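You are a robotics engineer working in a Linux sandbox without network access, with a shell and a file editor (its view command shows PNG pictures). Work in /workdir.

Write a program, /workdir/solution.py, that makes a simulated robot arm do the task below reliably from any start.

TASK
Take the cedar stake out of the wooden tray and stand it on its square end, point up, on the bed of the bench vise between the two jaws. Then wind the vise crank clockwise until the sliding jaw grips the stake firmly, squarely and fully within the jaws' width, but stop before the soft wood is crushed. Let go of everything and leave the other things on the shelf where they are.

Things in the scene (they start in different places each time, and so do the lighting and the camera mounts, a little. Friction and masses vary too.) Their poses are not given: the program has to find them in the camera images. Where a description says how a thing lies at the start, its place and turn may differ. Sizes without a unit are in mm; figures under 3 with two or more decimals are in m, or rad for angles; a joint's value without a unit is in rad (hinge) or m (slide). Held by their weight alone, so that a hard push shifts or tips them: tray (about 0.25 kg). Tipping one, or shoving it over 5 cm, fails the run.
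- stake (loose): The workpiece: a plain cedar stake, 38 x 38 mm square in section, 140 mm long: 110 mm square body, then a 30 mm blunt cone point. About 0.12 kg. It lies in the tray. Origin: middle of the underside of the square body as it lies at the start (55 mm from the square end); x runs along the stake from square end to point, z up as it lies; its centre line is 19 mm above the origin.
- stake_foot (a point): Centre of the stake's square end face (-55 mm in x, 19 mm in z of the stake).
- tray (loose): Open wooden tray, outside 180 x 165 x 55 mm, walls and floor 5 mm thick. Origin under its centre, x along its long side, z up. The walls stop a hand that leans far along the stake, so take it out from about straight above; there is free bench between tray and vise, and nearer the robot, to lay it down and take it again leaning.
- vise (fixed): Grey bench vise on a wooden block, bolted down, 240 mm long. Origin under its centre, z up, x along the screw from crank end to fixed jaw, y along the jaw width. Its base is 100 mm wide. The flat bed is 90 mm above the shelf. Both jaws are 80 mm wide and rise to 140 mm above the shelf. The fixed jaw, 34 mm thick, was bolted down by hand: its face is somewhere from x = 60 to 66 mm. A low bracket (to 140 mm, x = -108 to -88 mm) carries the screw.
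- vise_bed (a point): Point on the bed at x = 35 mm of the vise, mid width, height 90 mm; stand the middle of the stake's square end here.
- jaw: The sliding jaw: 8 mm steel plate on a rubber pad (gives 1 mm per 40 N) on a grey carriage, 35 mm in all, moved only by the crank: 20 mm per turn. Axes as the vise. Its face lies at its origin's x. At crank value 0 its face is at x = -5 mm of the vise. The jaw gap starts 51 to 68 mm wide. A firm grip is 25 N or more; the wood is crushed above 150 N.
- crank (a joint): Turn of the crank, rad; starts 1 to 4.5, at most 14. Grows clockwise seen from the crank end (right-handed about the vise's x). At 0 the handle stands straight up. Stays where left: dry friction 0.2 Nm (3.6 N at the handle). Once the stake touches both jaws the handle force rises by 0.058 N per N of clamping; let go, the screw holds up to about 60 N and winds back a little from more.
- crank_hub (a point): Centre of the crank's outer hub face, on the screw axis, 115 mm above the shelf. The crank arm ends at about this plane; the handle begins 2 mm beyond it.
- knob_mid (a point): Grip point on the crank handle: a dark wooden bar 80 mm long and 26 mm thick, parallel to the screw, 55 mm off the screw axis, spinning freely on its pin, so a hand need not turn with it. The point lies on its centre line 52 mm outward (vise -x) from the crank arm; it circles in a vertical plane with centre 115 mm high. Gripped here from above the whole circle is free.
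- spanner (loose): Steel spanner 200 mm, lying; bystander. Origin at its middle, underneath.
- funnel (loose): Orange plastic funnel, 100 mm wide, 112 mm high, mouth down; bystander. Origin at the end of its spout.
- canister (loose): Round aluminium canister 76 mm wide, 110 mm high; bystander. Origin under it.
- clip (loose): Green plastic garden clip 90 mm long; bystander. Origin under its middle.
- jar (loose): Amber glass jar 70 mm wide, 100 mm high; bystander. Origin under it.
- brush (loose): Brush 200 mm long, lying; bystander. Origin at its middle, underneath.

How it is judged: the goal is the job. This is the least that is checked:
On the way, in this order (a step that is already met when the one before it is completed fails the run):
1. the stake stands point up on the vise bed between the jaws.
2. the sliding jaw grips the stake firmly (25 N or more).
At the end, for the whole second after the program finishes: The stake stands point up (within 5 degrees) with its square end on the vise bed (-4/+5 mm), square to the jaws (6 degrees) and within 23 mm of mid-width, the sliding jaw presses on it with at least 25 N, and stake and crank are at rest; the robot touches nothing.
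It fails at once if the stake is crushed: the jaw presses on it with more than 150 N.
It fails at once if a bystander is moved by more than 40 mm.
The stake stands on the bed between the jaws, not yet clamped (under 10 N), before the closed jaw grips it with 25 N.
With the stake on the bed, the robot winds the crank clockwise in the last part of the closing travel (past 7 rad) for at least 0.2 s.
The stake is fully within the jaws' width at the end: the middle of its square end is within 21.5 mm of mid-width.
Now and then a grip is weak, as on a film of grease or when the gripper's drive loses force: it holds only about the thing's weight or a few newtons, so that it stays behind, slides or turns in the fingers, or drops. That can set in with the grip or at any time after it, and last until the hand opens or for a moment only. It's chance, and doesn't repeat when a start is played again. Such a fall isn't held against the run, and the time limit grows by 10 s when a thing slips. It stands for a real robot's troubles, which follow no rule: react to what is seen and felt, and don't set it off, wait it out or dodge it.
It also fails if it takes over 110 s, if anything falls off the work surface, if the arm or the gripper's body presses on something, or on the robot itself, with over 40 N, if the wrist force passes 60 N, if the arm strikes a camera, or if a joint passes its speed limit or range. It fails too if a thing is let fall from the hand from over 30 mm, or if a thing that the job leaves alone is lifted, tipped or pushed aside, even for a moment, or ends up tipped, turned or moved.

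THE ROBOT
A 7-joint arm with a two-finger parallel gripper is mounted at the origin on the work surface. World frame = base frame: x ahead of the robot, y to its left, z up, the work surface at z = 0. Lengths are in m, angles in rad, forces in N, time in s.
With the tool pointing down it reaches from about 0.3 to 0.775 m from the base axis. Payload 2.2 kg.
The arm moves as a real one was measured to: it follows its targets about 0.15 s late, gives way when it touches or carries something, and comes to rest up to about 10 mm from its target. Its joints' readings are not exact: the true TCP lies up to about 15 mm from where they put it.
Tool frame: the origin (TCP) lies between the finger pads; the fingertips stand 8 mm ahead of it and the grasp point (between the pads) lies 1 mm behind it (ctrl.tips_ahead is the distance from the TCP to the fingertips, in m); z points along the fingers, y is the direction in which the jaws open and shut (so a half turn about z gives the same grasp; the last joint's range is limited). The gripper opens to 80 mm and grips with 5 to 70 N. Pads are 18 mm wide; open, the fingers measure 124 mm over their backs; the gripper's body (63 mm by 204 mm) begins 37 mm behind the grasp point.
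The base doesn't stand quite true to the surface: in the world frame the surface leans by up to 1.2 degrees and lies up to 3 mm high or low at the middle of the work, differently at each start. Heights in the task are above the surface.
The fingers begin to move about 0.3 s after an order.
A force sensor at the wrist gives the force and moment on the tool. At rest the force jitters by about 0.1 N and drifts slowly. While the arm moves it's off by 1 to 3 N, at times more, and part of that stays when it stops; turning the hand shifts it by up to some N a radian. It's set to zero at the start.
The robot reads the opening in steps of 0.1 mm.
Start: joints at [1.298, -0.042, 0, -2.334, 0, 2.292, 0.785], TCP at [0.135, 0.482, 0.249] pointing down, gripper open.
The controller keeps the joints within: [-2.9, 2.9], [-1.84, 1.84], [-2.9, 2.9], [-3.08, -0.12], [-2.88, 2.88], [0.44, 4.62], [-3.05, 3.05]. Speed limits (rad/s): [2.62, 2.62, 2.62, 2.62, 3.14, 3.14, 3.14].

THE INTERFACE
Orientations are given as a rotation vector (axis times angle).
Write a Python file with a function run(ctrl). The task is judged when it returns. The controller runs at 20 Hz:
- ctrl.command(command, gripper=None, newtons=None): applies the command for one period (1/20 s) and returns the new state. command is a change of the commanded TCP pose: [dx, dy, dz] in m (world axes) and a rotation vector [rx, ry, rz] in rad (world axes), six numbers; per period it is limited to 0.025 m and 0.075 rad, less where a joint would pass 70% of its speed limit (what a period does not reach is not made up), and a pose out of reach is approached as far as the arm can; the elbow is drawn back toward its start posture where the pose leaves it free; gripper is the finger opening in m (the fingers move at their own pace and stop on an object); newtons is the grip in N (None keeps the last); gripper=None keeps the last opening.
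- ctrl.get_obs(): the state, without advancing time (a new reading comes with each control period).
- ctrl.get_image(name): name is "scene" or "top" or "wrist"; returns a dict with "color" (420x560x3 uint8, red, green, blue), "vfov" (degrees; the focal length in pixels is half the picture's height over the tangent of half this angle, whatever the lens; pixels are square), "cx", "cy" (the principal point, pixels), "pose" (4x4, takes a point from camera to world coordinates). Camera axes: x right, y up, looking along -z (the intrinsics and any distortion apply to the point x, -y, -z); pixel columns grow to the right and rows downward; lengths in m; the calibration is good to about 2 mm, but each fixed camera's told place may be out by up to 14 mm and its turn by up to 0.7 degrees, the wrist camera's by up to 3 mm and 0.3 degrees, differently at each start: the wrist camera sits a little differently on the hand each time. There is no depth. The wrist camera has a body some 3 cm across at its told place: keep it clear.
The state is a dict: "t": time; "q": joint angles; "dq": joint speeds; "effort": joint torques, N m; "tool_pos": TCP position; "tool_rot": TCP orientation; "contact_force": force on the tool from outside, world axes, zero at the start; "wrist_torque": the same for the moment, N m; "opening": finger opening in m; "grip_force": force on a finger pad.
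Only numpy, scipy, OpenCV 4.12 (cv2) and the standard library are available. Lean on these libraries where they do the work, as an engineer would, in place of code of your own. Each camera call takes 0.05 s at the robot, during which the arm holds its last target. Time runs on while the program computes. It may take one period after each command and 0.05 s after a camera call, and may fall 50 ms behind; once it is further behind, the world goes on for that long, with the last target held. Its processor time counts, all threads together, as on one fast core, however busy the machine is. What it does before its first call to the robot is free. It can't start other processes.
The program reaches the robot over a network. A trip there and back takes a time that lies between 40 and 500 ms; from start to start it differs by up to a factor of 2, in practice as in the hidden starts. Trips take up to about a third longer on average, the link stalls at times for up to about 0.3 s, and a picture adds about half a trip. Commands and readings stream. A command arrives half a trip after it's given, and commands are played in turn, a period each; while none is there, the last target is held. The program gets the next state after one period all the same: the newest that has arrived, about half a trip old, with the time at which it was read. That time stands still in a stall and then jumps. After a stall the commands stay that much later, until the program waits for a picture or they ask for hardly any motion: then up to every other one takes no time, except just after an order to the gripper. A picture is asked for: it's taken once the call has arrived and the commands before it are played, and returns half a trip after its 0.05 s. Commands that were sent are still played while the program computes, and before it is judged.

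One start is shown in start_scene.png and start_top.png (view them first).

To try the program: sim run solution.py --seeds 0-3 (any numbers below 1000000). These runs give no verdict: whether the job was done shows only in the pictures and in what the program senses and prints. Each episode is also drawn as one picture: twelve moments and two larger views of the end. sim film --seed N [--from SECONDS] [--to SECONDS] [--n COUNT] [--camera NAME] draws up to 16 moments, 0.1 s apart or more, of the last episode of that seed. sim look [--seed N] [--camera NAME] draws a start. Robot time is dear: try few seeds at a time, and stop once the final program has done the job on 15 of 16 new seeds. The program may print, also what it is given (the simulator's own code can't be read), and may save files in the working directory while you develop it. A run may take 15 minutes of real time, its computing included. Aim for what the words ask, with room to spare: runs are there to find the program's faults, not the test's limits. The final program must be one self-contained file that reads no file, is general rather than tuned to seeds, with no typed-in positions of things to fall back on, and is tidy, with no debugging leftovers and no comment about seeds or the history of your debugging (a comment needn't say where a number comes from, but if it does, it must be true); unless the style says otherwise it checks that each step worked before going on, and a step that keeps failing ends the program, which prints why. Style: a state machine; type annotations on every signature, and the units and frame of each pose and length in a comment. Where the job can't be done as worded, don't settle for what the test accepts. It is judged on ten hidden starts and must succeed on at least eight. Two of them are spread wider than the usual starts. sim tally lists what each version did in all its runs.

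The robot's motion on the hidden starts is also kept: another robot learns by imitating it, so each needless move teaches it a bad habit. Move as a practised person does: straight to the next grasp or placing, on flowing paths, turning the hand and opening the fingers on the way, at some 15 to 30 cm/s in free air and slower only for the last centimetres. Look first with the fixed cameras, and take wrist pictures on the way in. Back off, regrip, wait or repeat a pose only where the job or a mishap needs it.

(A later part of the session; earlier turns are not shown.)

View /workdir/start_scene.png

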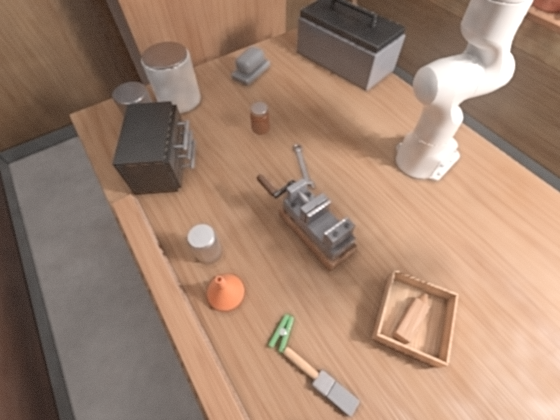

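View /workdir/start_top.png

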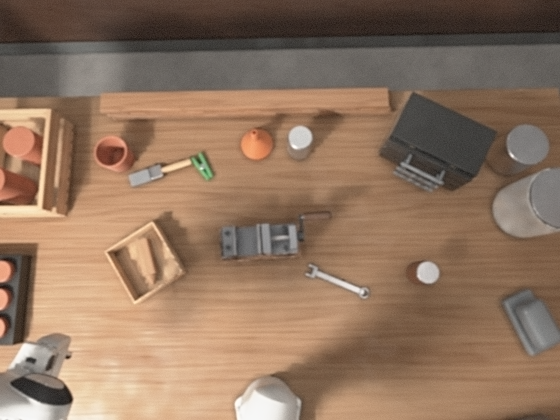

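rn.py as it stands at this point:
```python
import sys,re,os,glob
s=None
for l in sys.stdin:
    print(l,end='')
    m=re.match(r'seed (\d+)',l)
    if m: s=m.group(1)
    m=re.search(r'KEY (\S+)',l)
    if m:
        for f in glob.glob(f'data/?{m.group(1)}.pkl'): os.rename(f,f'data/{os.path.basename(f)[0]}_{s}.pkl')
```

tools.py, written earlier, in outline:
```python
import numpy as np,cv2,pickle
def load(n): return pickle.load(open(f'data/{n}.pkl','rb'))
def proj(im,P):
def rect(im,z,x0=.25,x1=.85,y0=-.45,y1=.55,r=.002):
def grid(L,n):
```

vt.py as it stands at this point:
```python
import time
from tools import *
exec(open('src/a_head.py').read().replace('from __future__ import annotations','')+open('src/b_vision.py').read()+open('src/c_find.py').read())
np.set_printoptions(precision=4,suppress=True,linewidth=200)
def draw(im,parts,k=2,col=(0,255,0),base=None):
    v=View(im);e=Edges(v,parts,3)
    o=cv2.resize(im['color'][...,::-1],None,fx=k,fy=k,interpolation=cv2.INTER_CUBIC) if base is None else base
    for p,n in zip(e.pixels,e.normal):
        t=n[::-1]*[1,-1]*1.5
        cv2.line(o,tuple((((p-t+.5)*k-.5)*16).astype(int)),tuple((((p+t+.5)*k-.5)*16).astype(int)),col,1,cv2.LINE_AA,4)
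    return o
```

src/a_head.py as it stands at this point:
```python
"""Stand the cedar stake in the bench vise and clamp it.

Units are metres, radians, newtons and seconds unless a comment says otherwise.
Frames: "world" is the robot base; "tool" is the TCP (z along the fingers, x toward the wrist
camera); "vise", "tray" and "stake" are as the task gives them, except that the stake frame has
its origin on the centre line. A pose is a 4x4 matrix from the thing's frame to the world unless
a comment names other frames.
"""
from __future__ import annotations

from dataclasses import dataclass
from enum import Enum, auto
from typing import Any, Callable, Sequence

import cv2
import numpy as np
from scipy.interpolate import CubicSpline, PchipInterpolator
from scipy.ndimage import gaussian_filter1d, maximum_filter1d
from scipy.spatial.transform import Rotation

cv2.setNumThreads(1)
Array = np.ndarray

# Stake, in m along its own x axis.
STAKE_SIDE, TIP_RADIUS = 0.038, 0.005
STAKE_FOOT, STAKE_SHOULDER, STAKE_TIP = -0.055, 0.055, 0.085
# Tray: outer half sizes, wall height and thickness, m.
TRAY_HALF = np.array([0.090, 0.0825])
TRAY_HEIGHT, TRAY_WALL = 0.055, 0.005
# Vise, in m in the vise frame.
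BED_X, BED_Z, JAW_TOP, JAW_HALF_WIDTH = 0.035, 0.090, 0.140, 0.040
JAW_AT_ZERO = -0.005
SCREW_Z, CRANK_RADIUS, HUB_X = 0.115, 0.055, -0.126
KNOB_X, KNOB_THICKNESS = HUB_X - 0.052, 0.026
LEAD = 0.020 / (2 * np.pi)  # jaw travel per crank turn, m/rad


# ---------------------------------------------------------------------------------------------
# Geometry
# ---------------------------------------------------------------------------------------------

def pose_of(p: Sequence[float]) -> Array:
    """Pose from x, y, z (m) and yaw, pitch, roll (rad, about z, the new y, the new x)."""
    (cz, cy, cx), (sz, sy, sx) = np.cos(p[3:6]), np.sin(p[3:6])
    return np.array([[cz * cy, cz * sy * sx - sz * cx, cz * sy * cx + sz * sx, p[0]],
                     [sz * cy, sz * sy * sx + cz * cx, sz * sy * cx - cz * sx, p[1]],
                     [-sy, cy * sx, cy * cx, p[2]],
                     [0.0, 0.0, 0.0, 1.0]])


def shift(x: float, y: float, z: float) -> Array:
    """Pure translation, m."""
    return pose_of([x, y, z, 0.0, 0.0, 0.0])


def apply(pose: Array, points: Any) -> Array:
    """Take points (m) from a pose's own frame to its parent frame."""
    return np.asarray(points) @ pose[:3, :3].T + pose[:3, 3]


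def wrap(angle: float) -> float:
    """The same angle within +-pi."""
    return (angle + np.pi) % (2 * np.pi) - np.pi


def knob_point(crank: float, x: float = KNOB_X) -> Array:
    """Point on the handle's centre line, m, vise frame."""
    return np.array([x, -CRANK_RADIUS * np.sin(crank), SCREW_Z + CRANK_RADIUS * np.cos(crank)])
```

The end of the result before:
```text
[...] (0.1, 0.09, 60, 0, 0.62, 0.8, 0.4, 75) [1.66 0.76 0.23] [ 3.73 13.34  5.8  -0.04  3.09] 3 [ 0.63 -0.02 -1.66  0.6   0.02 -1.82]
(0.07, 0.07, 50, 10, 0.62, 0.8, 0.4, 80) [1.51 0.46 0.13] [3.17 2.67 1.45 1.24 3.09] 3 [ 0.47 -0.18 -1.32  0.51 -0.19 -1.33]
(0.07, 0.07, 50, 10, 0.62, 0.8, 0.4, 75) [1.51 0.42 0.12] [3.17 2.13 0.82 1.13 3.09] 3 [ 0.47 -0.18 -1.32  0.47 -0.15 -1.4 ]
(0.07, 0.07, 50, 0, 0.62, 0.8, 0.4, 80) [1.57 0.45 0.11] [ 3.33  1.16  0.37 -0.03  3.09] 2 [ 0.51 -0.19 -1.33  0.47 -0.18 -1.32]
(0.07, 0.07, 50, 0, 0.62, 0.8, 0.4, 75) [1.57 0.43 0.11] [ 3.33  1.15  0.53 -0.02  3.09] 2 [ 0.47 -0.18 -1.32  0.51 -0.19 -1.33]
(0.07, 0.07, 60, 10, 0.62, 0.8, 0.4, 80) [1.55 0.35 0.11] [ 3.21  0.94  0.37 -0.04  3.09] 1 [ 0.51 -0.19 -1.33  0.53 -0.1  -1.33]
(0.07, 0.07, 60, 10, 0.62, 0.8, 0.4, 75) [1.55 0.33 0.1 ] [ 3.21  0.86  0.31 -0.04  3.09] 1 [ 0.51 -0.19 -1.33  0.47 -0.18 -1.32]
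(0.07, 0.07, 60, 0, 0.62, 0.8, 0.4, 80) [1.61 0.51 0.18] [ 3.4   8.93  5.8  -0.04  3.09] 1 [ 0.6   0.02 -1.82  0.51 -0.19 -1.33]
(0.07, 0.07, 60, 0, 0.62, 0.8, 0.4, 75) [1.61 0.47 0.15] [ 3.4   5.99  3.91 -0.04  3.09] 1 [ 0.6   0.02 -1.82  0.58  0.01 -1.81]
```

```bash
cd /workdir; python3 - <<'E'
s=open('src/a_head.py').read()
a=s.index("def pose_of");b=s.index("def shift")
s=s[:a]+'''def pose_of(p: Sequence[float]) -> Array:
    """Pose from x, y, z (m), yaw, pitch, roll: turned about z, the new x (roll), the new y."""
    (cz, cy, cx), (sz, sy, sx) = np.cos(p[3:6]), np.sin(p[3:6])
    return np.array([[cz * cy - sz * sx * sy, -sz * cx, cz * sy + sz * sx * cy, p[0]],
                     [sz * cy + cz * sx * sy, cz * cx, sz * sy - cz * sx * cy, p[1]],
                     [-cx * sy, sx, cx * cy, p[2]],
                     [0.0, 0.0, 0.0, 1.0]])


def params_of(pose: Array, near_yaw: float = 0.0) -> Array:
    """Inverse of pose_of, with the yaw taken within half a turn of near_yaw."""
    yaw = near_yaw + wrap(np.arctan2(-pose[0, 1], pose[1, 1]) - near_yaw)
    return np.r_[pose[:3, 3], yaw, np.arctan2(-pose[2, 0], pose[2, 2]), np.arcsin(pose[2, 1])]


def difference(a: Array, b: Array) -> Array:
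    """Move (m) and rotation vector, in world axes, that take pose b to pose a."""
    return np.r_[a[:3, 3] - b[:3, 3], cv2.Rodrigues(a[:3, :3] @ b[:3, :3].T)[0].ravel()]


def moved(pose: Array, change: Array) -> Array:
    """A pose after a move (m) and a rotation vector, in world axes."""
    result = pose.copy()
    result[:3, :3] = cv2.Rodrigues(change[3:])[0] @ pose[:3, :3]
    result[:3, 3] += change[:3]
    return result


'''+s[b:]
s=s.replace("from scipy.spatial.transform import Rotation\n","").replace("CubicSpline, ","")
open('src/a_head.py','w').write(s)
E
cat > src/d_arm.py <<'E'

# ---------------------------------------------------------------------------------------------
# The arm. A "hand" is x, y, z (m, world), yaw, pitch, roll of the TCP; with zero angles the
# fingers point down and the camera is ahead, and a negative pitch swings the fingers forward.
# ---------------------------------------------------------------------------------------------

PERIOD = 0.05
FINGERS_DOWN = np.diag([1.0, -1.0, -1.0, 1.0])
LINKS = [pose_of([a, -d * np.sin(twist), d * np.cos(twist), 0.0, 0.0, twist]) for a, d, twist in zip(
    [0.0, 0.0, 0.0, 0.0825, -0.0825, 0.0, 0.088], [0.333, 0.0, 0.316, 0.0, 0.384, 0.0, 0.0],
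    np.pi / 2 * np.array([0, -1, 1, 1, -1, 1, 1]))]       # each joint in the frame of the one before
LAST_LINK = pose_of([0.0, 0.0, 0.2096, -np.pi / 4, 0.0, 0.0])  # tool in the last joint's frame
JOINT_LOW = np.array([-2.9, -1.84, -2.9, -3.08, -2.88, 0.44, -3.05])
JOINT_HIGH = np.array([2.9, 1.84, 2.9, -0.12, 2.88, 4.62, 3.05])
JOINT_SPEED = np.array([1.3, 1.3, 1.3, 1.3, 1.7, 1.7, 1.85])  # planned for, rad/s
ELBOW_PULL = 0.3 * np.array([0, 1, 1, 1, 1, 1, 0])            # toward the start posture, 1/s
FREE_SPEED, TURN_SPEED, ACCELERATION = 0.28, 1.35, 0.8        # m/s, rad/s, m/s^2
TURN_RADIUS = 0.2  # m: weighs turns against moves
METRIC = np.array([1.0, 1.0, 1.0, TURN_RADIUS, TURN_RADIUS, TURN_RADIUS])


def tool_of(hand: Array) -> Array:
    """Tool pose of a hand."""
    return pose_of(hand) @ FINGERS_DOWN


def hand_of(tool: Array, near_yaw: float) -> Array:
    """Hand of a tool pose, with the yaw taken within half a turn of near_yaw."""
    return params_of(tool @ FINGERS_DOWN, near_yaw)


def raised(hand: Array, height: float) -> Array:
    """The same hand, higher by this much (m, world)."""
    return hand + [0.0, 0.0, height, 0.0, 0.0, 0.0]


def kinematics(q: Array) -> tuple[Array, Array]:
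    """Tool pose and Jacobian (world axes) at joint angles q."""
    turns = np.tile(np.eye(4), (7, 1, 1))
    turns[:, 0, 0] = turns[:, 1, 1] = np.cos(q)
    turns[:, 1, 0], turns[:, 0, 1] = np.sin(q), -np.sin(q)
    frames = LINKS @ turns
    for k in range(1, 7):
        frames[k] = frames[k - 1] @ frames[k]
    tool = frames[-1] @ LAST_LINK
    axes = frames[:, :3, 2]
    return tool, np.vstack([np.cross(axes, tool[:3, 3] - frames[:, :3, 3]).T, axes.T])


@dataclass
class Route:
    """A smooth path through some hands, rehearsed on a model of the arm and its controller."""
    hands: Array    # closely spaced
    least: Array    # shortest time for each stretch between them, s
    effort: float   # grows with the time taken and sharply with joint swings
    end_q: Array    # joint angles at the end


def rehearse(waypoints: Sequence[Array], speeds: Sequence[float], q: Array, rest_q: Array) -> Route:
    """Lay a path through the waypoints, with a speed limit (m/s) for each leg, from joints q."""
    legs = np.linalg.norm(np.diff(waypoints, axis=0) * METRIC, axis=1) + 1e-6
    knots = np.r_[0.0, np.cumsum(legs)]
    s = np.linspace(0.0, knots[-1], int(np.clip(knots[-1] / 0.008, 12, 70)))
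    hands = PchipInterpolator(knots, waypoints)(s)
    limits = np.asarray(speeds)[np.searchsorted(knots, (s[1:] + s[:-1]) / 2) - 1]
    tools = [tool_of(hand) for hand in hands]
    least, swings = np.zeros(len(limits)), 0.0
    for k, limit in enumerate(limits):
        step = difference(tools[k + 1], tools[k])
        nominal = max(np.linalg.norm(step[:3]) / limit, np.linalg.norm(step[3:]) / TURN_SPEED, 1e-4)
        tool, jacobian = kinematics(q)
        wanted = step + (difference(tools[k], tool) if k else 0.0)
        free, change = np.ones(7, bool), np.zeros(7)
        for _ in range(2):
            change = np.where(free, ELBOW_PULL * (rest_q - q) * nominal, change)
            active = jacobian * free
            change = change + active.T @ np.linalg.solve(active @ active.T + 1e-4 * np.eye(6),
                                                         wanted - jacobian @ change)
            bounded = np.clip(q + change, JOINT_LOW, JOINT_HIGH)
            free, change = bounded == q + change, bounded - q
            if free.all():
                break
        needed = np.abs(change / JOINT_SPEED).max()
        least[k] = np.clip(needed, nominal, 5 * nominal) if k > 2 else nominal
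        swings += needed ** 2 / nominal if k > 2 else 0.0
        q = q + change
    return Route(hands, least, float(least.sum() + swings), q)


def timetable(route: Route) -> Array:
    """The hand for each control period of a route, starting and stopping gently."""
    lengths = np.linalg.norm(np.diff(route.hands, axis=0) * METRIC, axis=1) + 1e-9
    speed = lengths / route.least
    speed = np.r_[0.0, np.minimum(speed[1:], speed[:-1]), 0.0]
    for k in range(len(lengths)):
        speed[k + 1] = min(speed[k + 1], np.sqrt(speed[k] ** 2 + 2 * ACCELERATION * lengths[k]))
    for k in reversed(range(len(lengths))):
        speed[k] = min(speed[k], np.sqrt(speed[k + 1] ** 2 + 2 * ACCELERATION * lengths[k]))
    times = np.r_[0.0, np.cumsum(2 * lengths / (speed[1:] + speed[:-1]))]
    ticks = np.clip(np.arange(0.0, times[-1] + 2 * PERIOD, PERIOD), 0.0, times[-1])
    hands = gaussian_filter1d(PchipInterpolator(times, route.hands)(ticks), 1.0, axis=0, mode="nearest")
    return np.vstack([hands, route.hands[-1]])


class Arm:
    """Streams hands to the robot and makes up for the offset with which the arm follows them."""

    def __init__(self, ctrl: Any) -> None:
        self.ctrl = ctrl
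        self.obs: dict[str, Any] = ctrl.get_obs()
        self.rest_q: Array = np.array(self.obs["q"])
        self.hand: Array = hand_of(self.tool, 0.0)  # the wanted hand
        self.offset = np.zeros(6)   # true less commanded pose: m and rotation vector, world
        self.free = True            # out of contact, so that the offset may be learnt
        self.lag = 0.35             # from a command to the reading that shows it, s
        self.backlog = 0.0          # extra lag since a stall of the link, s
        self.clock = float(self.obs["t"])
        self.sent: list[tuple[float, Array]] = [(self.clock, self.tool)]  # time and commanded pose
        self.forces: list[Array] = [np.zeros(3)]  # N, world
        self.trips: list[float] = []              # round trips, s
        self.order: dict[str, float] = {}

    @property
    def tool(self) -> Array:
        """Tool pose as last read."""
        return moved(np.eye(4), np.r_[self.obs["tool_pos"], self.obs["tool_rot"]])

    @property
    def opening(self) -> float:
        """Finger opening as last read, m."""
        return float(self.obs["opening"])

    def force(self, readings: int = 3) -> Array:
        """Mean of the latest force readings, N, world."""
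        return np.mean(self.forces[-readings:], axis=0)

    def look(self, camera: str) -> View:
        """Take a picture; how long it takes tells the delay of the link."""
        before = self.ctrl.get_obs()["t"]
        image = self.ctrl.get_image(camera)
        self.obs = self.ctrl.get_obs()
        if before > 0:
            self.trips.append((self.obs["t"] - before - 0.05) / 1.5)
            self.lag = 0.165 + float(np.percentile(self.trips, 30))
        self.backlog = 0.0
        return View(image)

    def fingers(self, opening: float, newtons: float | None = None) -> None:
        """Order an opening (m) and grip (N) with the next command."""
        self.order = {"gripper": opening, "newtons": newtons}

    def step(self, hand: Array) -> None:
        """Command a hand for one period."""
        self.hand = hand
        last = self.sent[-1][1]
        change = difference(moved(tool_of(hand), -self.offset), last)
        change /= max(1.0, np.linalg.norm(change[:3]) / 0.024, np.linalg.norm(change[3:]) / 0.074)
        now = max(self.clock + PERIOD, self.ctrl.get_obs()["t"] - 0.01)
        self.sent += [(now - PERIOD, last)] * (now > self.clock + 1.5 * PERIOD) + [(now, moved(last, change))]
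        self.clock, previous = now, self.obs["t"]
        self.obs, self.order = self.ctrl.command(change, **self.order), {}
        if self.obs["t"] == previous:
            self.backlog = min(self.backlog + PERIOD, 0.35)
            return
        self.forces.append(np.array(self.obs["contact_force"]))
        if self.free:
            self._learn_offset()

    def _learn_offset(self) -> None:
        """Compare the reading with the commands that it can be answering."""
        tool, recent = self.tool, self.sent[-28:]
        times = np.array([t for t, _ in recent])
        errors = np.array([difference(tool, pose) for _, pose in recent])
        moments = self.obs["t"] - self.lag + np.linspace(-0.04 - self.backlog, 0.04, 15)
        options = np.array([np.interp(moments, times, e) for e in errors.T]).T - self.offset
        self.offset = self.offset + 0.1 * options[np.linalg.norm(options * METRIC, axis=1).argmin()]

    def plan(self, waypoints: Sequence[Array], speeds: Sequence[float] | None = None) -> Route:
        """A route from the present hand through the waypoints; speeds in m/s for each leg."""
        speeds = speeds or [FREE_SPEED] * len(waypoints)
        return rehearse([self.hand, *waypoints], speeds, np.array(self.obs["q"]), self.rest_q)

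    def follow(self, route: Route, stop: Callable[[], bool] = lambda: False) -> bool:
        """Play a route; False if the stop condition cut it short."""
        for hand in timetable(route):
            self.step(hand)
            if stop():
                return False
        return True

    def move(self, waypoints: Sequence[Array], speeds: Sequence[float] | None = None,
             stop: Callable[[], bool] = lambda: False) -> bool:
        """Plan a route and play it."""
        return self.follow(self.plan(waypoints, speeds), stop)

    def wait(self, done: Callable[[], bool], seconds: float) -> bool:
        """Hold the hand until a condition is met, at most for this long."""
        for _ in range(round(seconds / PERIOD)):
            if done():
                return True
            self.step(self.hand)
        return done()

    def grip(self, newtons: float) -> float:
        """Close the fingers and return the opening (m) at which they stop."""
        self.fingers(0.0, newtons)
        openings = {self.obs["t"]: self.opening}
        start = self.opening

        def stopped() -> bool:
            openings[self.obs["t"]] = self.opening
            if self.opening < start - 0.001:
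                self.free = False
            latest = list(openings.values())[-3:]
            return latest[0] < start - 0.002 and np.ptp(latest) < 0.0004

        self.wait(stopped, 2.5)
        return self.opening

    def release(self, opening: float) -> bool:
        """Open the fingers to this width (m); True once they are clear of what they held."""
        clear = min(self.opening + 0.006, opening - 0.002)
        self.fingers(opening)
        return self.wait(lambda: self.opening > clear, 2.0)

    def yield_to_contact(self) -> None:
        """Take the hand back to where the arm really is, so that it stops pressing."""
        self.hand = hand_of(self.tool, self.hand[3])

E
cat > src/e_job.py <<'E'

GRIP_X, GRIP_Z, LEAN = 0.038, 0.008, np.radians(8)

def standing(vise, x, y=0.0):
    return pose_of(vise) @ pose_of([x, y, BED_Z - STAKE_FOOT, np.pi, -np.pi / 2, 0.0])

def run(ctrl):
    np.set_printoptions(precision=4,suppress=True,linewidth=200)
    arm = Arm(ctrl)
    top, scene = arm.look("top"), arm.look("scene")
    vise = find_vise(top).p
    tray = find_tray(top).p
    stake = find_stake_in_tray(top, scene, tray)
    stake[3] = 1.3 + wrap(stake[3] - 1.3)
    print('coarse', vise, tray, stake)
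    def grasp_of(pose): return hand_of(pose @ pose_of([GRIP_X, 0, GRIP_Z, 0, LEAN, 0]) @ FINGERS_DOWN, stake[3])
    arm.fingers(0.058)
    arm.move([raised(grasp_of(pose_of(stake)), 0.11)])
    v = arm.look("wrist"); fp = finger_parts(arm.tool, arm.opening)
    s = fit(v, lambda p, e: join(stake_parts(pose_of(p), e), fp), stake, [.012, .012, .008, .06, 0, 0])
    t = fit(v, lambda p, e: join(tray_model(p, e), fp), tray + np.r_[s.p[:3] - stake[:3], 0, 0, 0], [.004, .004, .004, .03, .01, .01])
    print('stake', s, '\ntray', t)
    rel = params_of(np.linalg.inv(pose_of(t.p)) @ pose_of(s.p))
    def both(p, e):
        T = pose_of(p); return join(tray_parts(T), stake_parts(T @ pose_of([p[6], p[7], .024, p[8], 0, 0]), e), fp)
    j = fit(v, both, np.r_[t.p, rel[[0, 1, 3]]], [.001, .001, .001, .005, .005, .005, .002, .002, .02])
    S = pose_of(j.p) @ pose_of([j.p[6], j.p[7], .024, j.p[8], 0, 0])
    print('joint', j, params_of(S))
    g = grasp_of(S)
    arm.move([raised(g, .04), g], [.2, .1])
    print('grip', arm.grip(30), arm.force(), difference(arm.tool, tool_of(g)), arm.obs['grip_force'])
    held = params_of(np.linalg.inv(pose_of(hand_of(arm.tool, 0))) @ S); print('held', held)
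    held[[1, 3, 5]] = 0
    arm.look('wrist')
    arm.free = True
    def placing(vise, x): return hand_of(standing(vise, x) @ np.linalg.inv(pose_of(held)) @ FINGERS_DOWN, -1.57)
    place = placing(vise, BED_X); lift = raised(arm.hand, .085); best = []
    for back, out, pitch, dy, rm, fy in ((.09, .05, 60, 10, .62, .8), (.09, .05, 60, 10, .5, .6), (.08, .08, 60, 0, .64, .85), (.10, .04, 52, 5, .56, .7)):
        look = np.r_[apply(pose_of(vise), [BED_X + back, -out, .262]), place[3] + np.radians(dy), -np.radians(pitch), 0]
        mid = (lift + look) / 2; mid[2] = .22; mid[3] = lift[3] + fy * (look[3] - lift[3]); mid[4] = lift[4] + .4 * (look[4] - lift[4])
        mid[:2] *= max(1, rm / np.hypot(*mid[:2]))
        r = arm.plan([lift, mid, look]); r2 = rehearse([look, raised(place, .065), place], [.25, .1], r.end_q, arm.rest_q)
        best.append((r.effort + r2.effort, r)); print(r.effort, r2.effort, r.end_q)
    arm.follow(min(best, key=lambda b: b[0])[1])
    v = arm.look("wrist"); fp = finger_parts(arm.tool, arm.opening); H = v.pose @ np.linalg.inv(CAM) @ FINGERS_DOWN
    print(arm.obs['q'], arm.opening, arm.offset)
    h = fit(v, lambda p, e: join(stake_parts(H @ pose_of(p), e), fp), held, [.003, .002, .003, .005, .02, .005]); print('held', h)
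    held = h.p
    ob = blank(join(stake_parts(H @ pose_of(held), v.eye), fp))
    f = fit(v, lambda p, e: join(body_parts(p, e), ob), vise, [.012, .012, .008, .025, 0, 0, .6, .002]); print('vise', f)
    p = f.p.copy()
    p[6] = max(np.arange(.8, 4.8, .1), key=lambda a: support(v, join(vise_parts(np.r_[p[:6], a, p[7]], v.eye), ob)))
    f = fit(v, lambda p, e: join(vise_parts(p, e), ob), p, [.002, .002, .003, .01, .012, .012, .15, .002]); print('vise', f)
    vise = f.p
    place = placing(vise, BED_X)
    arm.move([raised(place, .066), raised(place, .04), raised(place, .01), raised(place, -.003)], [.25, .06, .1, .03])
    arm.free = False
    arm.wait(lambda: False, .4)
    print('placed', arm.force(), difference(arm.tool, tool_of(place)))
    arm.release(.07); arm.free = True
    V = pose_of(vise)
    over = np.r_[apply(V, [-.095, 0, .32]), place[3], 0, 0]
    up = raised(place, .07); up[:3] += .01 * V[:3, 0]
    arm.move([up, over])
    v = arm.look("wrist"); fp = finger_parts(arm.tool, arm.opening)
    f = fit(v, lambda p, e: join(vise_parts(p, e), blank(stake_parts(standing(p, BED_X), e)), fp), vise, [.006, .006, .006, .015, .012, .012, .1, .001]); print('vise', f)
    vise = f.p; V = pose_of(vise)
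    s = fit(v, lambda p, e: join(blank(vise_parts(vise, e)), stake_parts(standing(vise, p[0], p[1]) @ pose_of([0, 0, 0, 0, 0, p[2]]), e), fp), np.array([BED_X, 0, 0]), [.004, .005, .05]); print('standing', s)
    def at(a): return hand_of(V @ pose_of([*(knob_point(a) - [0, 0, .002]), np.pi, 0, 0]) @ FINGERS_DOWN, -1.57)
    a = vise[6]; arm.fingers(.056)
    arm.move([raised(at(a), .06), at(a)], [.28, .12])
    print('knob', arm.grip(40), arm.force())
    goal = (vise[7] - STAKE_SIDE - JAW_AT_ZERO) / LEAD + .6; print('goal', goal, len(ctrl.D['log']))
    ctrl.D['V'] = V; ctrl.D['goal'] = goal; ctrl.D['w0'] = len(ctrl.D['log'])
    w = 0
    while a < goal:
        w = min(w + .25, 2.0, .4 + max(0, goal - .8 - a) * 2); a += w * PERIOD; arm.step(at(a))
    arm.wait(lambda: False, 1.0); ctrl.D['w1'] = len(ctrl.D['log'])
    arm.release(.06); arm.free = True
    arm.move([raised(arm.hand, .06), over])
    v = arm.look("wrist"); fp = finger_parts(arm.tool, arm.opening)
    vise[6] = goal
    f = fit(v, lambda p, e: join(vise_parts(p, e), blank(stake_parts(standing(p, p[7] - .019), e)), fp), vise, [.003, .003, .003, .01, .01, .01, .15, .001]); print('vise', f)

CAM = moved(np.eye(4), np.array([0.0777, 0.0208, -0.0842, 2.0241, 2.0231, 0.3703]))
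E
cat > src/z_dev.py <<'E'

import pickle as _pk
_run = run
class _Rec:
    def __init__(s, c): s.c = c; s.D = {'log': [], 'im': []}; s.tips_ahead = c.tips_ahead
    def get_obs(s): return s.c.get_obs()
    def get_image(s, n):
        im = s.c.get_image(n); s.D['im'].append((len(s.D['log']), n, im, s.c.get_obs())); return im
    def command(s, d, gripper=None, newtons=None):
        o = s.c.command(d, gripper=gripper, newtons=newtons); s.D['log'].append((np.array(d), o, gripper, _A[0].hand.copy(), _A[0].offset.copy())); return o
_A = []
_init = Arm.__init__
def _i(s, c): _A[:] = [s]; _init(s, c)
Arm.__init__ = _i
def run(ctrl):
    r = _Rec(ctrl)
    try: _run(r)
    finally:
        k = '%.7f' % abs(r.D['im'][0][2]['pose'][0, 3]); _pk.dump(r.D, open(f'data/r{k}.pkl', 'wb')); print('KEY', k)
E
cat > go.sh <<'E'
#!/bin/bash
cd /workdir; cat src/[a-e]_*.py > solution.py; cat solution.py src/z_dev.py > dev.py; sim run dev.py --seeds $1 | python3 rn.py | grep -v KEY
E
chmod +x go.sh; python3 -c "
import numpy as np,kin
exec(''.join(open('src/'+f).read() for f in ('a_head.py','b_vision.py','c_find.py','d_arm.py')).replace('from __future__ import annotations',''))
q=np.random.rand(7);print(abs(kinematics(q)[0]-kin.fk(q)).max(),abs(kinematics(q)[1]-kin.jac(q)[1]).max());p=np.random.rand(6);print(params_of(pose_of(p))-p)"; ./go.sh 24
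```

```text
0.0005542015033519476 0.0006215881131840378
[0.00000000e+00 0.00000000e+00 0.00000000e+00 1.11022302e-16
 0.00000000e+00 0.00000000e+00]
seed 24: ran (27.61 s, 0.53 s of it while the program computed)
  peaks (forces smoothed over 0.04 s; joint_speed as a share of its limit): {'wrist_N': 56.47, 'joint_speed': 0.53}
  printed:
    coarse [ 0.5851 -0.1185  0.      1.5746  0.      0.      3.0672  0.0631] [ 0.4937  0.2853  0.     -0.0254  0.      0.    ] [0.4787 0.2883 0.024  0.2094 0.     0.    ]
    stake Fit(p=array([0.5005, 0.2722, 0.0326, 0.2386, 0.    , 0.    ]), score=0.40744996070861816) 
    tray Fit(p=array([ 0.5144,  0.2747,  0.0081, -0.0101, -0.0047,  0.0071]), score=0.2848803400993347)
    joint Fit(p=array([ 0.5148,  0.2744,  0.0087, -0.0112, -0.0093,  0.0062, -0.014 , -0.0021,  0.248 ]), score=0.32127463817596436) [ 0.5005  0.2724  0.0325  0.2368 -0.0105  0.0037]
    grip 0.037904 [-0.8269  0.1618  2.715 ] [ 0.0029  0.0021 -0.0016  0.0015  0.0066  0.0024] 29.84343945980072
    held [-0.0399 -0.0012 -0.0123 -0.0027 -0.1457 -0.0027]
    2.7305206523112977 1.2227128570427364 [ 0.901   0.5369 -0.7459 -1.8501 -0.7988  2.0445  2.8571]
    2.7272097021988344 1.2824782982126437 [ 0.8628  0.5206 -0.6992 -1.8475 -0.8255  2.0284  2.871 ]
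    2.8272131021075904 1.3125412778707186 [ 0.8131  0.7165 -0.737  -1.5938 -0.6042  1.889   2.7919]
    2.6652612800855495 1.4167895748366361 [ 0.8168  0.4825 -0.6487 -1.8239 -0.6832  1.9879  2.8328]
    [ 0.7827  0.5205 -0.6048 -1.8104 -0.8447  1.9646  2.9165] 0.037801 [-0.0052  0.003  -0.0069  0.0638  0.0397  0.0533]
    held Fit(p=array([-0.0399,  0.0009, -0.009 ,  0.0008, -0.1676,  0.0008]), score=0.25050511956214905)
    vise Fit(p=array([ 0.5995, -0.1394,  0.0156,  1.5759,  0.    ,  0.    ,  3.6416,  0.0616]), score=0.23960626125335693)
    vise Fit(p=array([ 0.608 , -0.1413,  0.014 ,  1.58  ,  0.0026, -0.0062,  3.656 ,  0.0572]), score=0.3977595567703247)
    placed [-8.5471 20.3292 50.8647] [ 0.0016  0.0109  0.0342 -0.0871 -0.0109 -0.0018]
    vise Fit(p=array([ 0.6018, -0.15  ,  0.0053,  1.577 , -0.0016, -0.0181,  3.6649,  0.0577]), score=0.3341047763824463)
    standing Fit(p=array([ 0.0278, -0.0088, -0.0099]), score=0.09954268485307693)
    knob 0.000927 [-8.5766  1.5081 -6.2285]
    goal 8.346522994852682 307
    vise Fit(p=array([ 0.6028, -0.1528,  0.0053,  1.5792, -0.0035, -0.02  ,  7.8983,  0.0591]), score=0.3335527181625366)
seed 24 drawn, picture: /workdir/pics/film_39_24.png
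1 run
```

```bash
cd /workdir; cat > sh.py <<'E'
import sys
from tools import *
from scipy.spatial.transform import Rotation as Rot
D=load('r_'+sys.argv[1]);L=D['log'];t=np.array([l[1]['t'] for l in L]);g=lambda k:np.array([l[1][k] for l in L])
off=np.array([l[4] for l in L])
plot([('pos',t,g('tool_pos')),('offset mm',t,off[:,:3]*1e3),('offset rot',t,off[:,3:]),('q',t,g('q')),('F',t,g('contact_force')),('open mm/grip',t,np.c_[g('opening')*1e3,g('grip_force')])],'m.png',H=220)
W=[]
for k,n,im,o in D['im']:
    if n=='wrist' or k>0:
        c=im['color'][...,::-1].copy();cv2.putText(c,'%s %.1f'%(n,o['t']),(5,15),0,.5,(0,255,255));W.append(c)
cv2.imwrite('m2.png',grid(W,3))
E
python3 sh.py 24
```

View /workdir/m.png

View /workdir/m2.png

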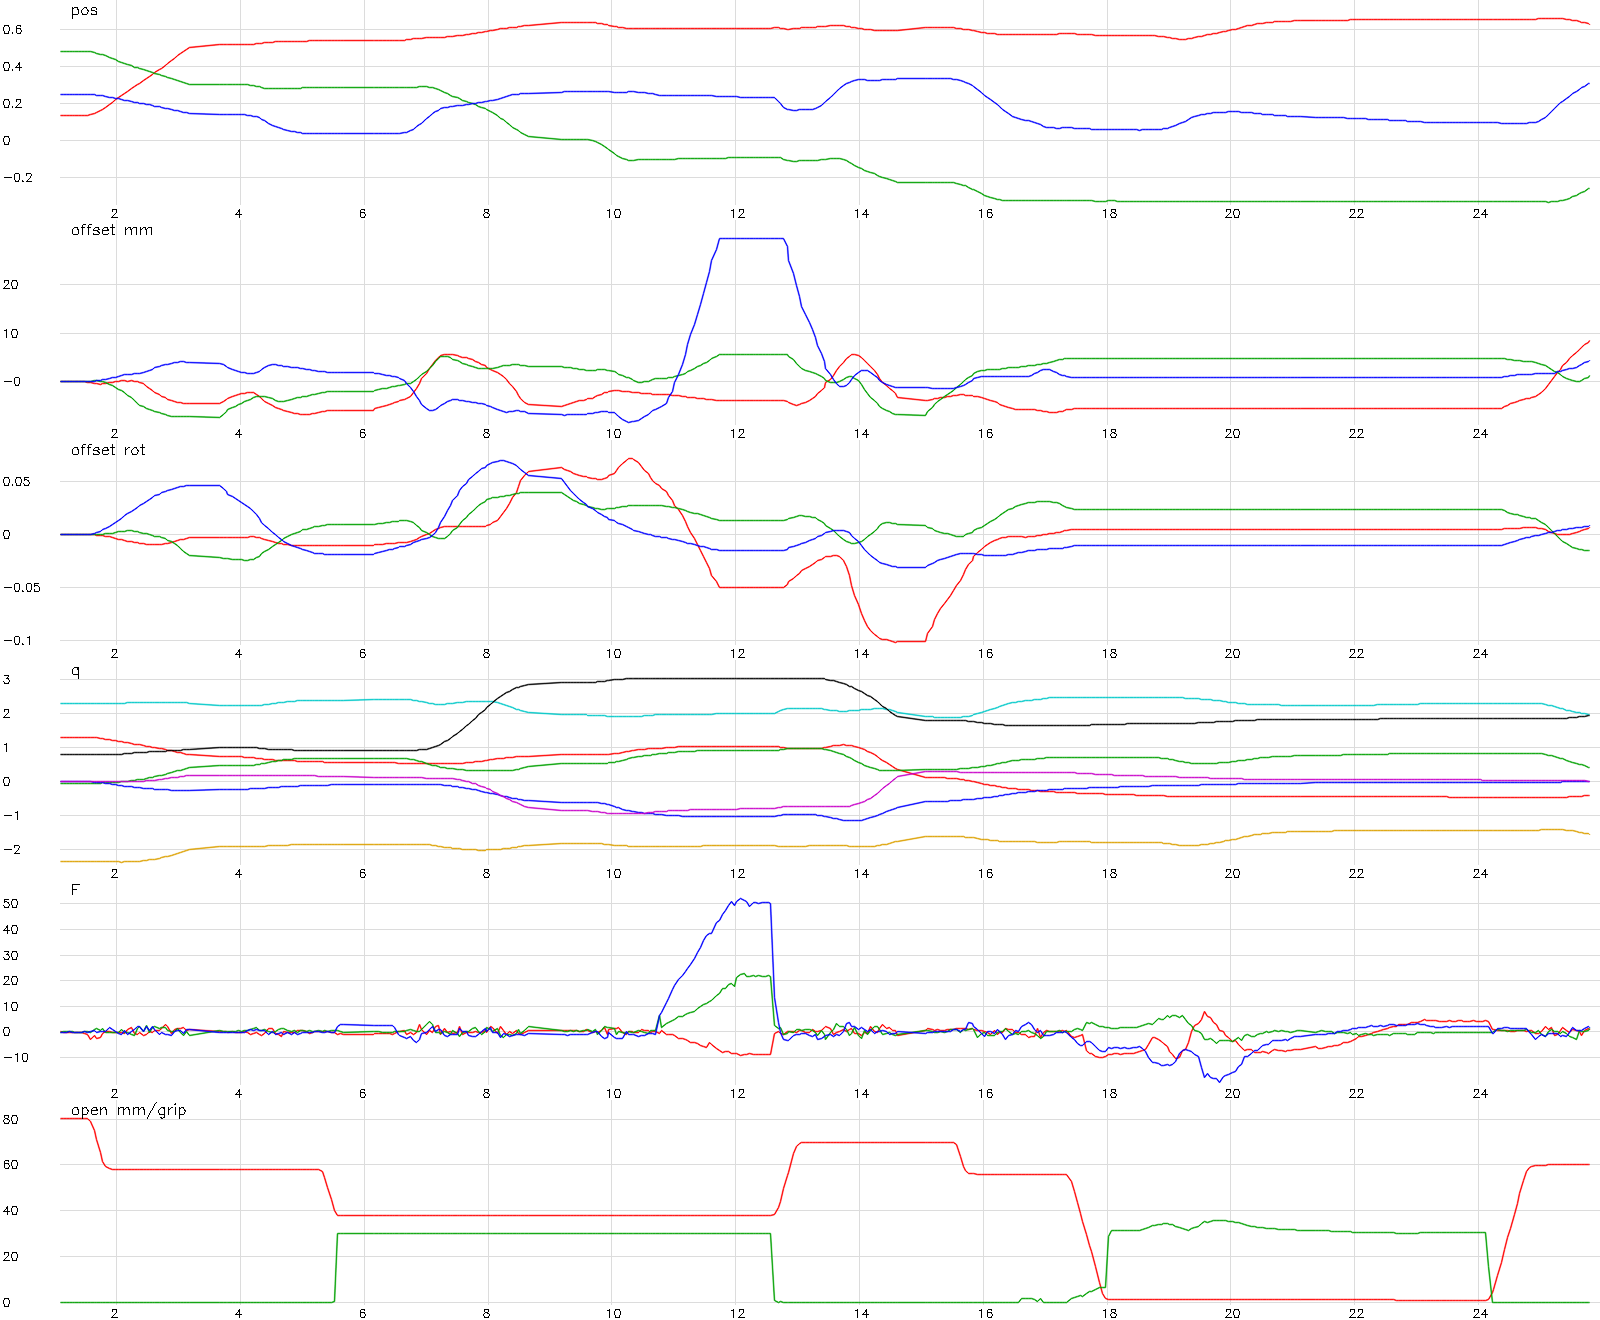

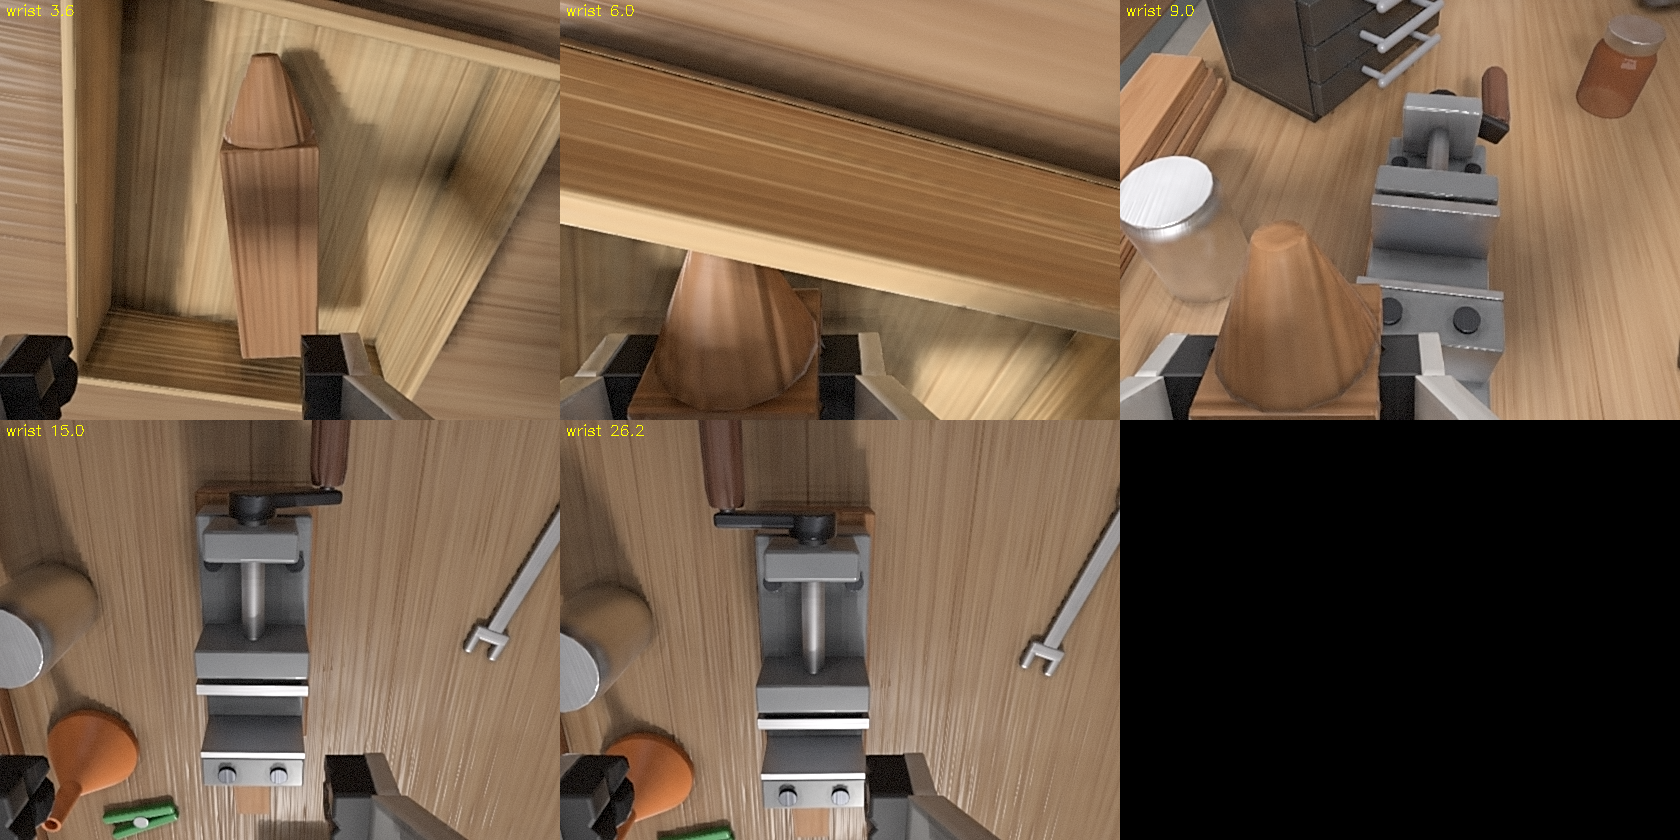

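```bash
cd /workdir; sed -i "s|open('src/c_find.py').read())|open('src/c_find.py').read()+open('src/d_arm.py').read())|" vt.py; cat > t10.py <<'E'
from vt import *
D=load('r_24');L=D['log']
T=lambda o:moved(np.eye(4),np.r_[o['tool_pos'],o['tool_rot']])
for i,l in enumerate(L):
    if 9.3<l[1]['t']<11: print('%.2f'%l[1]['t'],hand_of(T(l[1]),-1.5),difference(T(l[1]),tool_of(L[i-8][3])),l[4][[1,3]],l[1]['contact_force'].round(1))
CAM = moved(np.eye(4), np.array([0.0777, 0.0208, -0.0842, 2.0241, 2.0231, 0.3703]))
im=D['im'][4][2];v=View(im);H=v.pose@np.linalg.inv(CAM)@FINGERS_DOWN
S=stake_parts(H@pose_of([-0.0399,  0.0009, -0.009 ,  0.0008, -0.1676,  0.0008]),v.eye)
f=fit(v,lambda p,e:join(vise_parts(p,e),blank(S)),np.array([ 0.608 , -0.1413,  0.014 ,  1.58  ,  0.0026, -0.0062,  4.28 ,  0.060]),[.002, .002, .003, .01, .012, .012, .1, .001]);print(f)
cv2.imwrite('m.png',draw(im,join(S,vise_parts(f.p,v.eye)),3))
E
python3 t10.py
```

View /workdir/m.png

```text
9.32 [ 0.6367  0.0053  0.2619 -1.4385 -1.0635  0.0177] [ 0.0026 -0.0039  0.0005 -0.0267 -0.0221 -0.0481] [0.0028 0.0594] [ 0.5  0.4 -1.1]
9.38 [ 0.6367  0.0052  0.262  -1.4386 -1.0636  0.0178] [ 0.0023 -0.0023  0.0002 -0.0181 -0.0208 -0.0469] [0.0027 0.0582] [ 0.5  0.4 -1. ]
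9.43 [ 0.6367  0.0052  0.262  -1.4386 -1.0636  0.0178] [ 0.0022 -0.0016  0.     -0.0145 -0.0202 -0.0464] [0.0026 0.0571] [ 0.4  0.4 -1.1]
9.47 [ 0.6368  0.0052  0.2621 -1.4383 -1.0642  0.0177] [ 0.0022 -0.0015  0.0001 -0.0142 -0.0201 -0.0459] [0.0025 0.0562] [ 0.1  0.3 -1. ]
9.53 [ 0.6369  0.0048  0.2624 -1.4373 -1.0666  0.0172] [ 0.0023 -0.0018  0.0004 -0.0165 -0.02   -0.045 ] [0.0025 0.0554] [ 0.3  0.6 -1.1]
9.58 [ 0.637   0.0039  0.263  -1.4371 -1.0706  0.0163] [ 0.0025 -0.0022  0.0009 -0.0189 -0.0194 -0.044 ] [0.0024 0.0547] [ 0.8  0.5 -0.9]
9.61 [ 0.637   0.0031  0.2633 -1.4375 -1.0734  0.0157] [ 0.0029 -0.0017  0.0012 -0.0175 -0.0185 -0.0423] [0.0023 0.054 ] [ 0.6  0.8 -1.1]
9.68 [ 0.6363 -0.0013  0.2642 -1.4417 -1.0863  0.0135] [ 0.0029 -0.0035  0.0019 -0.0221 -0.0167 -0.0423] [0.0023 0.0534] [-0.1  0.3 -0.1]
9.73 [ 0.6352 -0.0064  0.2645 -1.4474 -1.0993  0.0116] [ 0.0028 -0.0046  0.002  -0.0228 -0.0145 -0.0421] [0.0024 0.0529] [0.2 1.1 0.1]
9.77 [ 0.634  -0.0107  0.2645 -1.4528 -1.1103  0.0104] [ 0.003  -0.0037  0.0018 -0.0172 -0.012  -0.0393] [0.0024 0.0527] [-0.3 -1.1  0.1]
9.83 [ 0.6308 -0.022   0.2644 -1.4673 -1.1382  0.0076] [ 0.0017 -0.0081  0.0013 -0.023  -0.0093 -0.0431] [0.0024 0.0528] [ 0.6  0.6 -1.8]
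9.88 [ 0.6278 -0.0324  0.2641 -1.4811 -1.1638  0.0058] [ 0.0009 -0.0098  0.0006 -0.0208 -0.0063 -0.0435] [0.0024 0.0534] [ 1.8  2.3 -2.7]
9.93 [ 0.625  -0.0422  0.2636 -1.4941 -1.1873  0.0044] [ 0.0008 -0.0093 -0.0003 -0.0114 -0.0031 -0.0407] [0.0024 0.0545] [-0.9  1.8 -2. ]
9.95 [ 0.6232 -0.0483  0.2632 -1.5022 -1.2019  0.0037] [ 0.002  -0.0042 -0.0011  0.0105  0.0003 -0.0314] [0.0023 0.0561] [ 0.9  1.8 -0.1]
10.03 [ 0.6172 -0.0692  0.2614 -1.5298 -1.2499  0.0019] [-0.001  -0.0134 -0.0033  0.0003  0.002  -0.041 ] [0.0021 0.0579] [ 1.2  1.4 -2.2]
10.07 [ 0.614  -0.0792  0.2605 -1.5443 -1.2737  0.0007] [-0.0012 -0.0122 -0.0046  0.0129  0.0045 -0.0382] [0.0018 0.0608] [ 1.3 -0.8 -2.7]
10.10 [ 0.6121 -0.0847  0.2601 -1.5528 -1.2879  0.    ] [-0.0005 -0.0077 -0.0053  0.0313  0.0063 -0.0311] [0.0015 0.0641] [ 1.7  0.2 -2.5]
10.18 [ 0.6075 -0.0982  0.26   -1.5728 -1.332  -0.0013] [-0.0028 -0.0127 -0.0056  0.015   0.0073 -0.038 ] [0.0012 0.0674] [-0.4 -0.2 -2.4]
10.23 [ 0.6056 -0.1047  0.2609 -1.5811 -1.3644 -0.0007] [-0.0029 -0.0122 -0.0048  0.0054  0.0069 -0.0357] [0.0009 0.0703] [-0.9 -0.5  0.1]
10.28 [ 0.605  -0.1072  0.2618 -1.5835 -1.3851  0.0002] [-0.0021 -0.0093 -0.0039  0.002   0.0063 -0.0298] [0.0008 0.0723] [ 0.3  0.1 -1. ]
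10.32 [ 0.6048 -0.1082  0.2626 -1.5835 -1.4066  0.0015] [-0.0014 -0.0068 -0.0026 -0.008   0.0052 -0.0245] [0.0005 0.0726] [ 0.  -0.4 -1. ]
10.35 [ 0.6048 -0.108   0.2628 -1.583  -1.4151  0.0022] [-0.001  -0.005  -0.0009 -0.0112  0.0047 -0.0215] [0.0002 0.0708] [-0.1 -0.3 -0.8]
10.43 [ 0.6048 -0.1059  0.2614 -1.5802 -1.4338  0.0042] [-0.0009 -0.0024  0.0004 -0.0282  0.0027 -0.018 ] [-0.0001  0.0684] [-0.   0.4 -1.9]
10.48 [ 0.6047 -0.1044  0.2597 -1.5783 -1.4405  0.0051] [-0.0008 -0.0008  0.0017 -0.0347  0.0018 -0.0161] [-0.0002  0.0647] [ 0.8  0.3 -1.3]
10.53 [ 0.6047 -0.1032  0.2576 -1.5768 -1.4454  0.0058] [-0.0009  0.0003  0.0026 -0.0396  0.0011 -0.0145] [-0.0001  0.0611] [ 0.5 -0.3 -1.3]
10.58 [ 0.6046 -0.1026  0.2552 -1.5755 -1.4493  0.0063] [-0.0009  0.0009  0.0032 -0.0435  0.0005 -0.0133] [0.0001 0.0577] [ 0.6 -0.4 -0.5]
10.62 [ 0.6046 -0.1025  0.2535 -1.5748 -1.4514  0.0067] [-0.001   0.0011  0.0044 -0.0456  0.0001 -0.0126] [0.0003 0.0545] [-0.1  0.6 -0.7]
10.65 [ 0.6046 -0.1025  0.2516 -1.5741 -1.453   0.0069] [-0.0009  0.0011  0.0055 -0.0472 -0.0002 -0.0119] [0.0005 0.0516] [ 0.   0.7 -0.7]
10.71 [ 0.6047 -0.1027  0.2481 -1.573  -1.4545  0.0074] [-0.0008  0.0009  0.0051 -0.0487 -0.0006 -0.0109] [0.0006 0.049 ] [ 0.   0.4 -1.1]
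10.77 [ 0.6049 -0.1027  0.2442 -1.5719 -1.454   0.0077] [-0.0007  0.0009  0.0044 -0.0483 -0.001  -0.0098] [0.0007 0.0465] [-0.5  6.6  6.3]
10.81 [ 0.605  -0.1027  0.2438 -1.5714 -1.4607  0.0086] [-0.0005  0.0008  0.0079 -0.0549 -0.0019 -0.0093] [0.0007 0.044 ] [0.7 1.8 7.7]
10.88 [ 0.6049 -0.1023  0.2434 -1.5719 -1.4679  0.0114] [-0.0007  0.0013  0.0117 -0.0621 -0.0048 -0.0099] [0.0007 0.0409] [-0.8  3.4 11.7]
10.91 [ 0.6048 -0.102   0.2432 -1.5722 -1.4698  0.0125] [-0.0008  0.0016  0.0162 -0.064  -0.0059 -0.0103] [0.0007 0.0368] [-1.   3.7 13.1]
10.97 [ 0.6046 -0.1012  0.2428 -1.5727 -1.4752  0.015 ] [-0.001   0.0024  0.0202 -0.0694 -0.0084 -0.011 ] [0.0008 0.0328] [-1.1  4.4 16.6]
Fit(p=array([ 0.6098, -0.1437,  0.0126,  1.5843, -0.0019, -0.0214,  4.2795,  0.0597]), score=0.38187074661254883)
```

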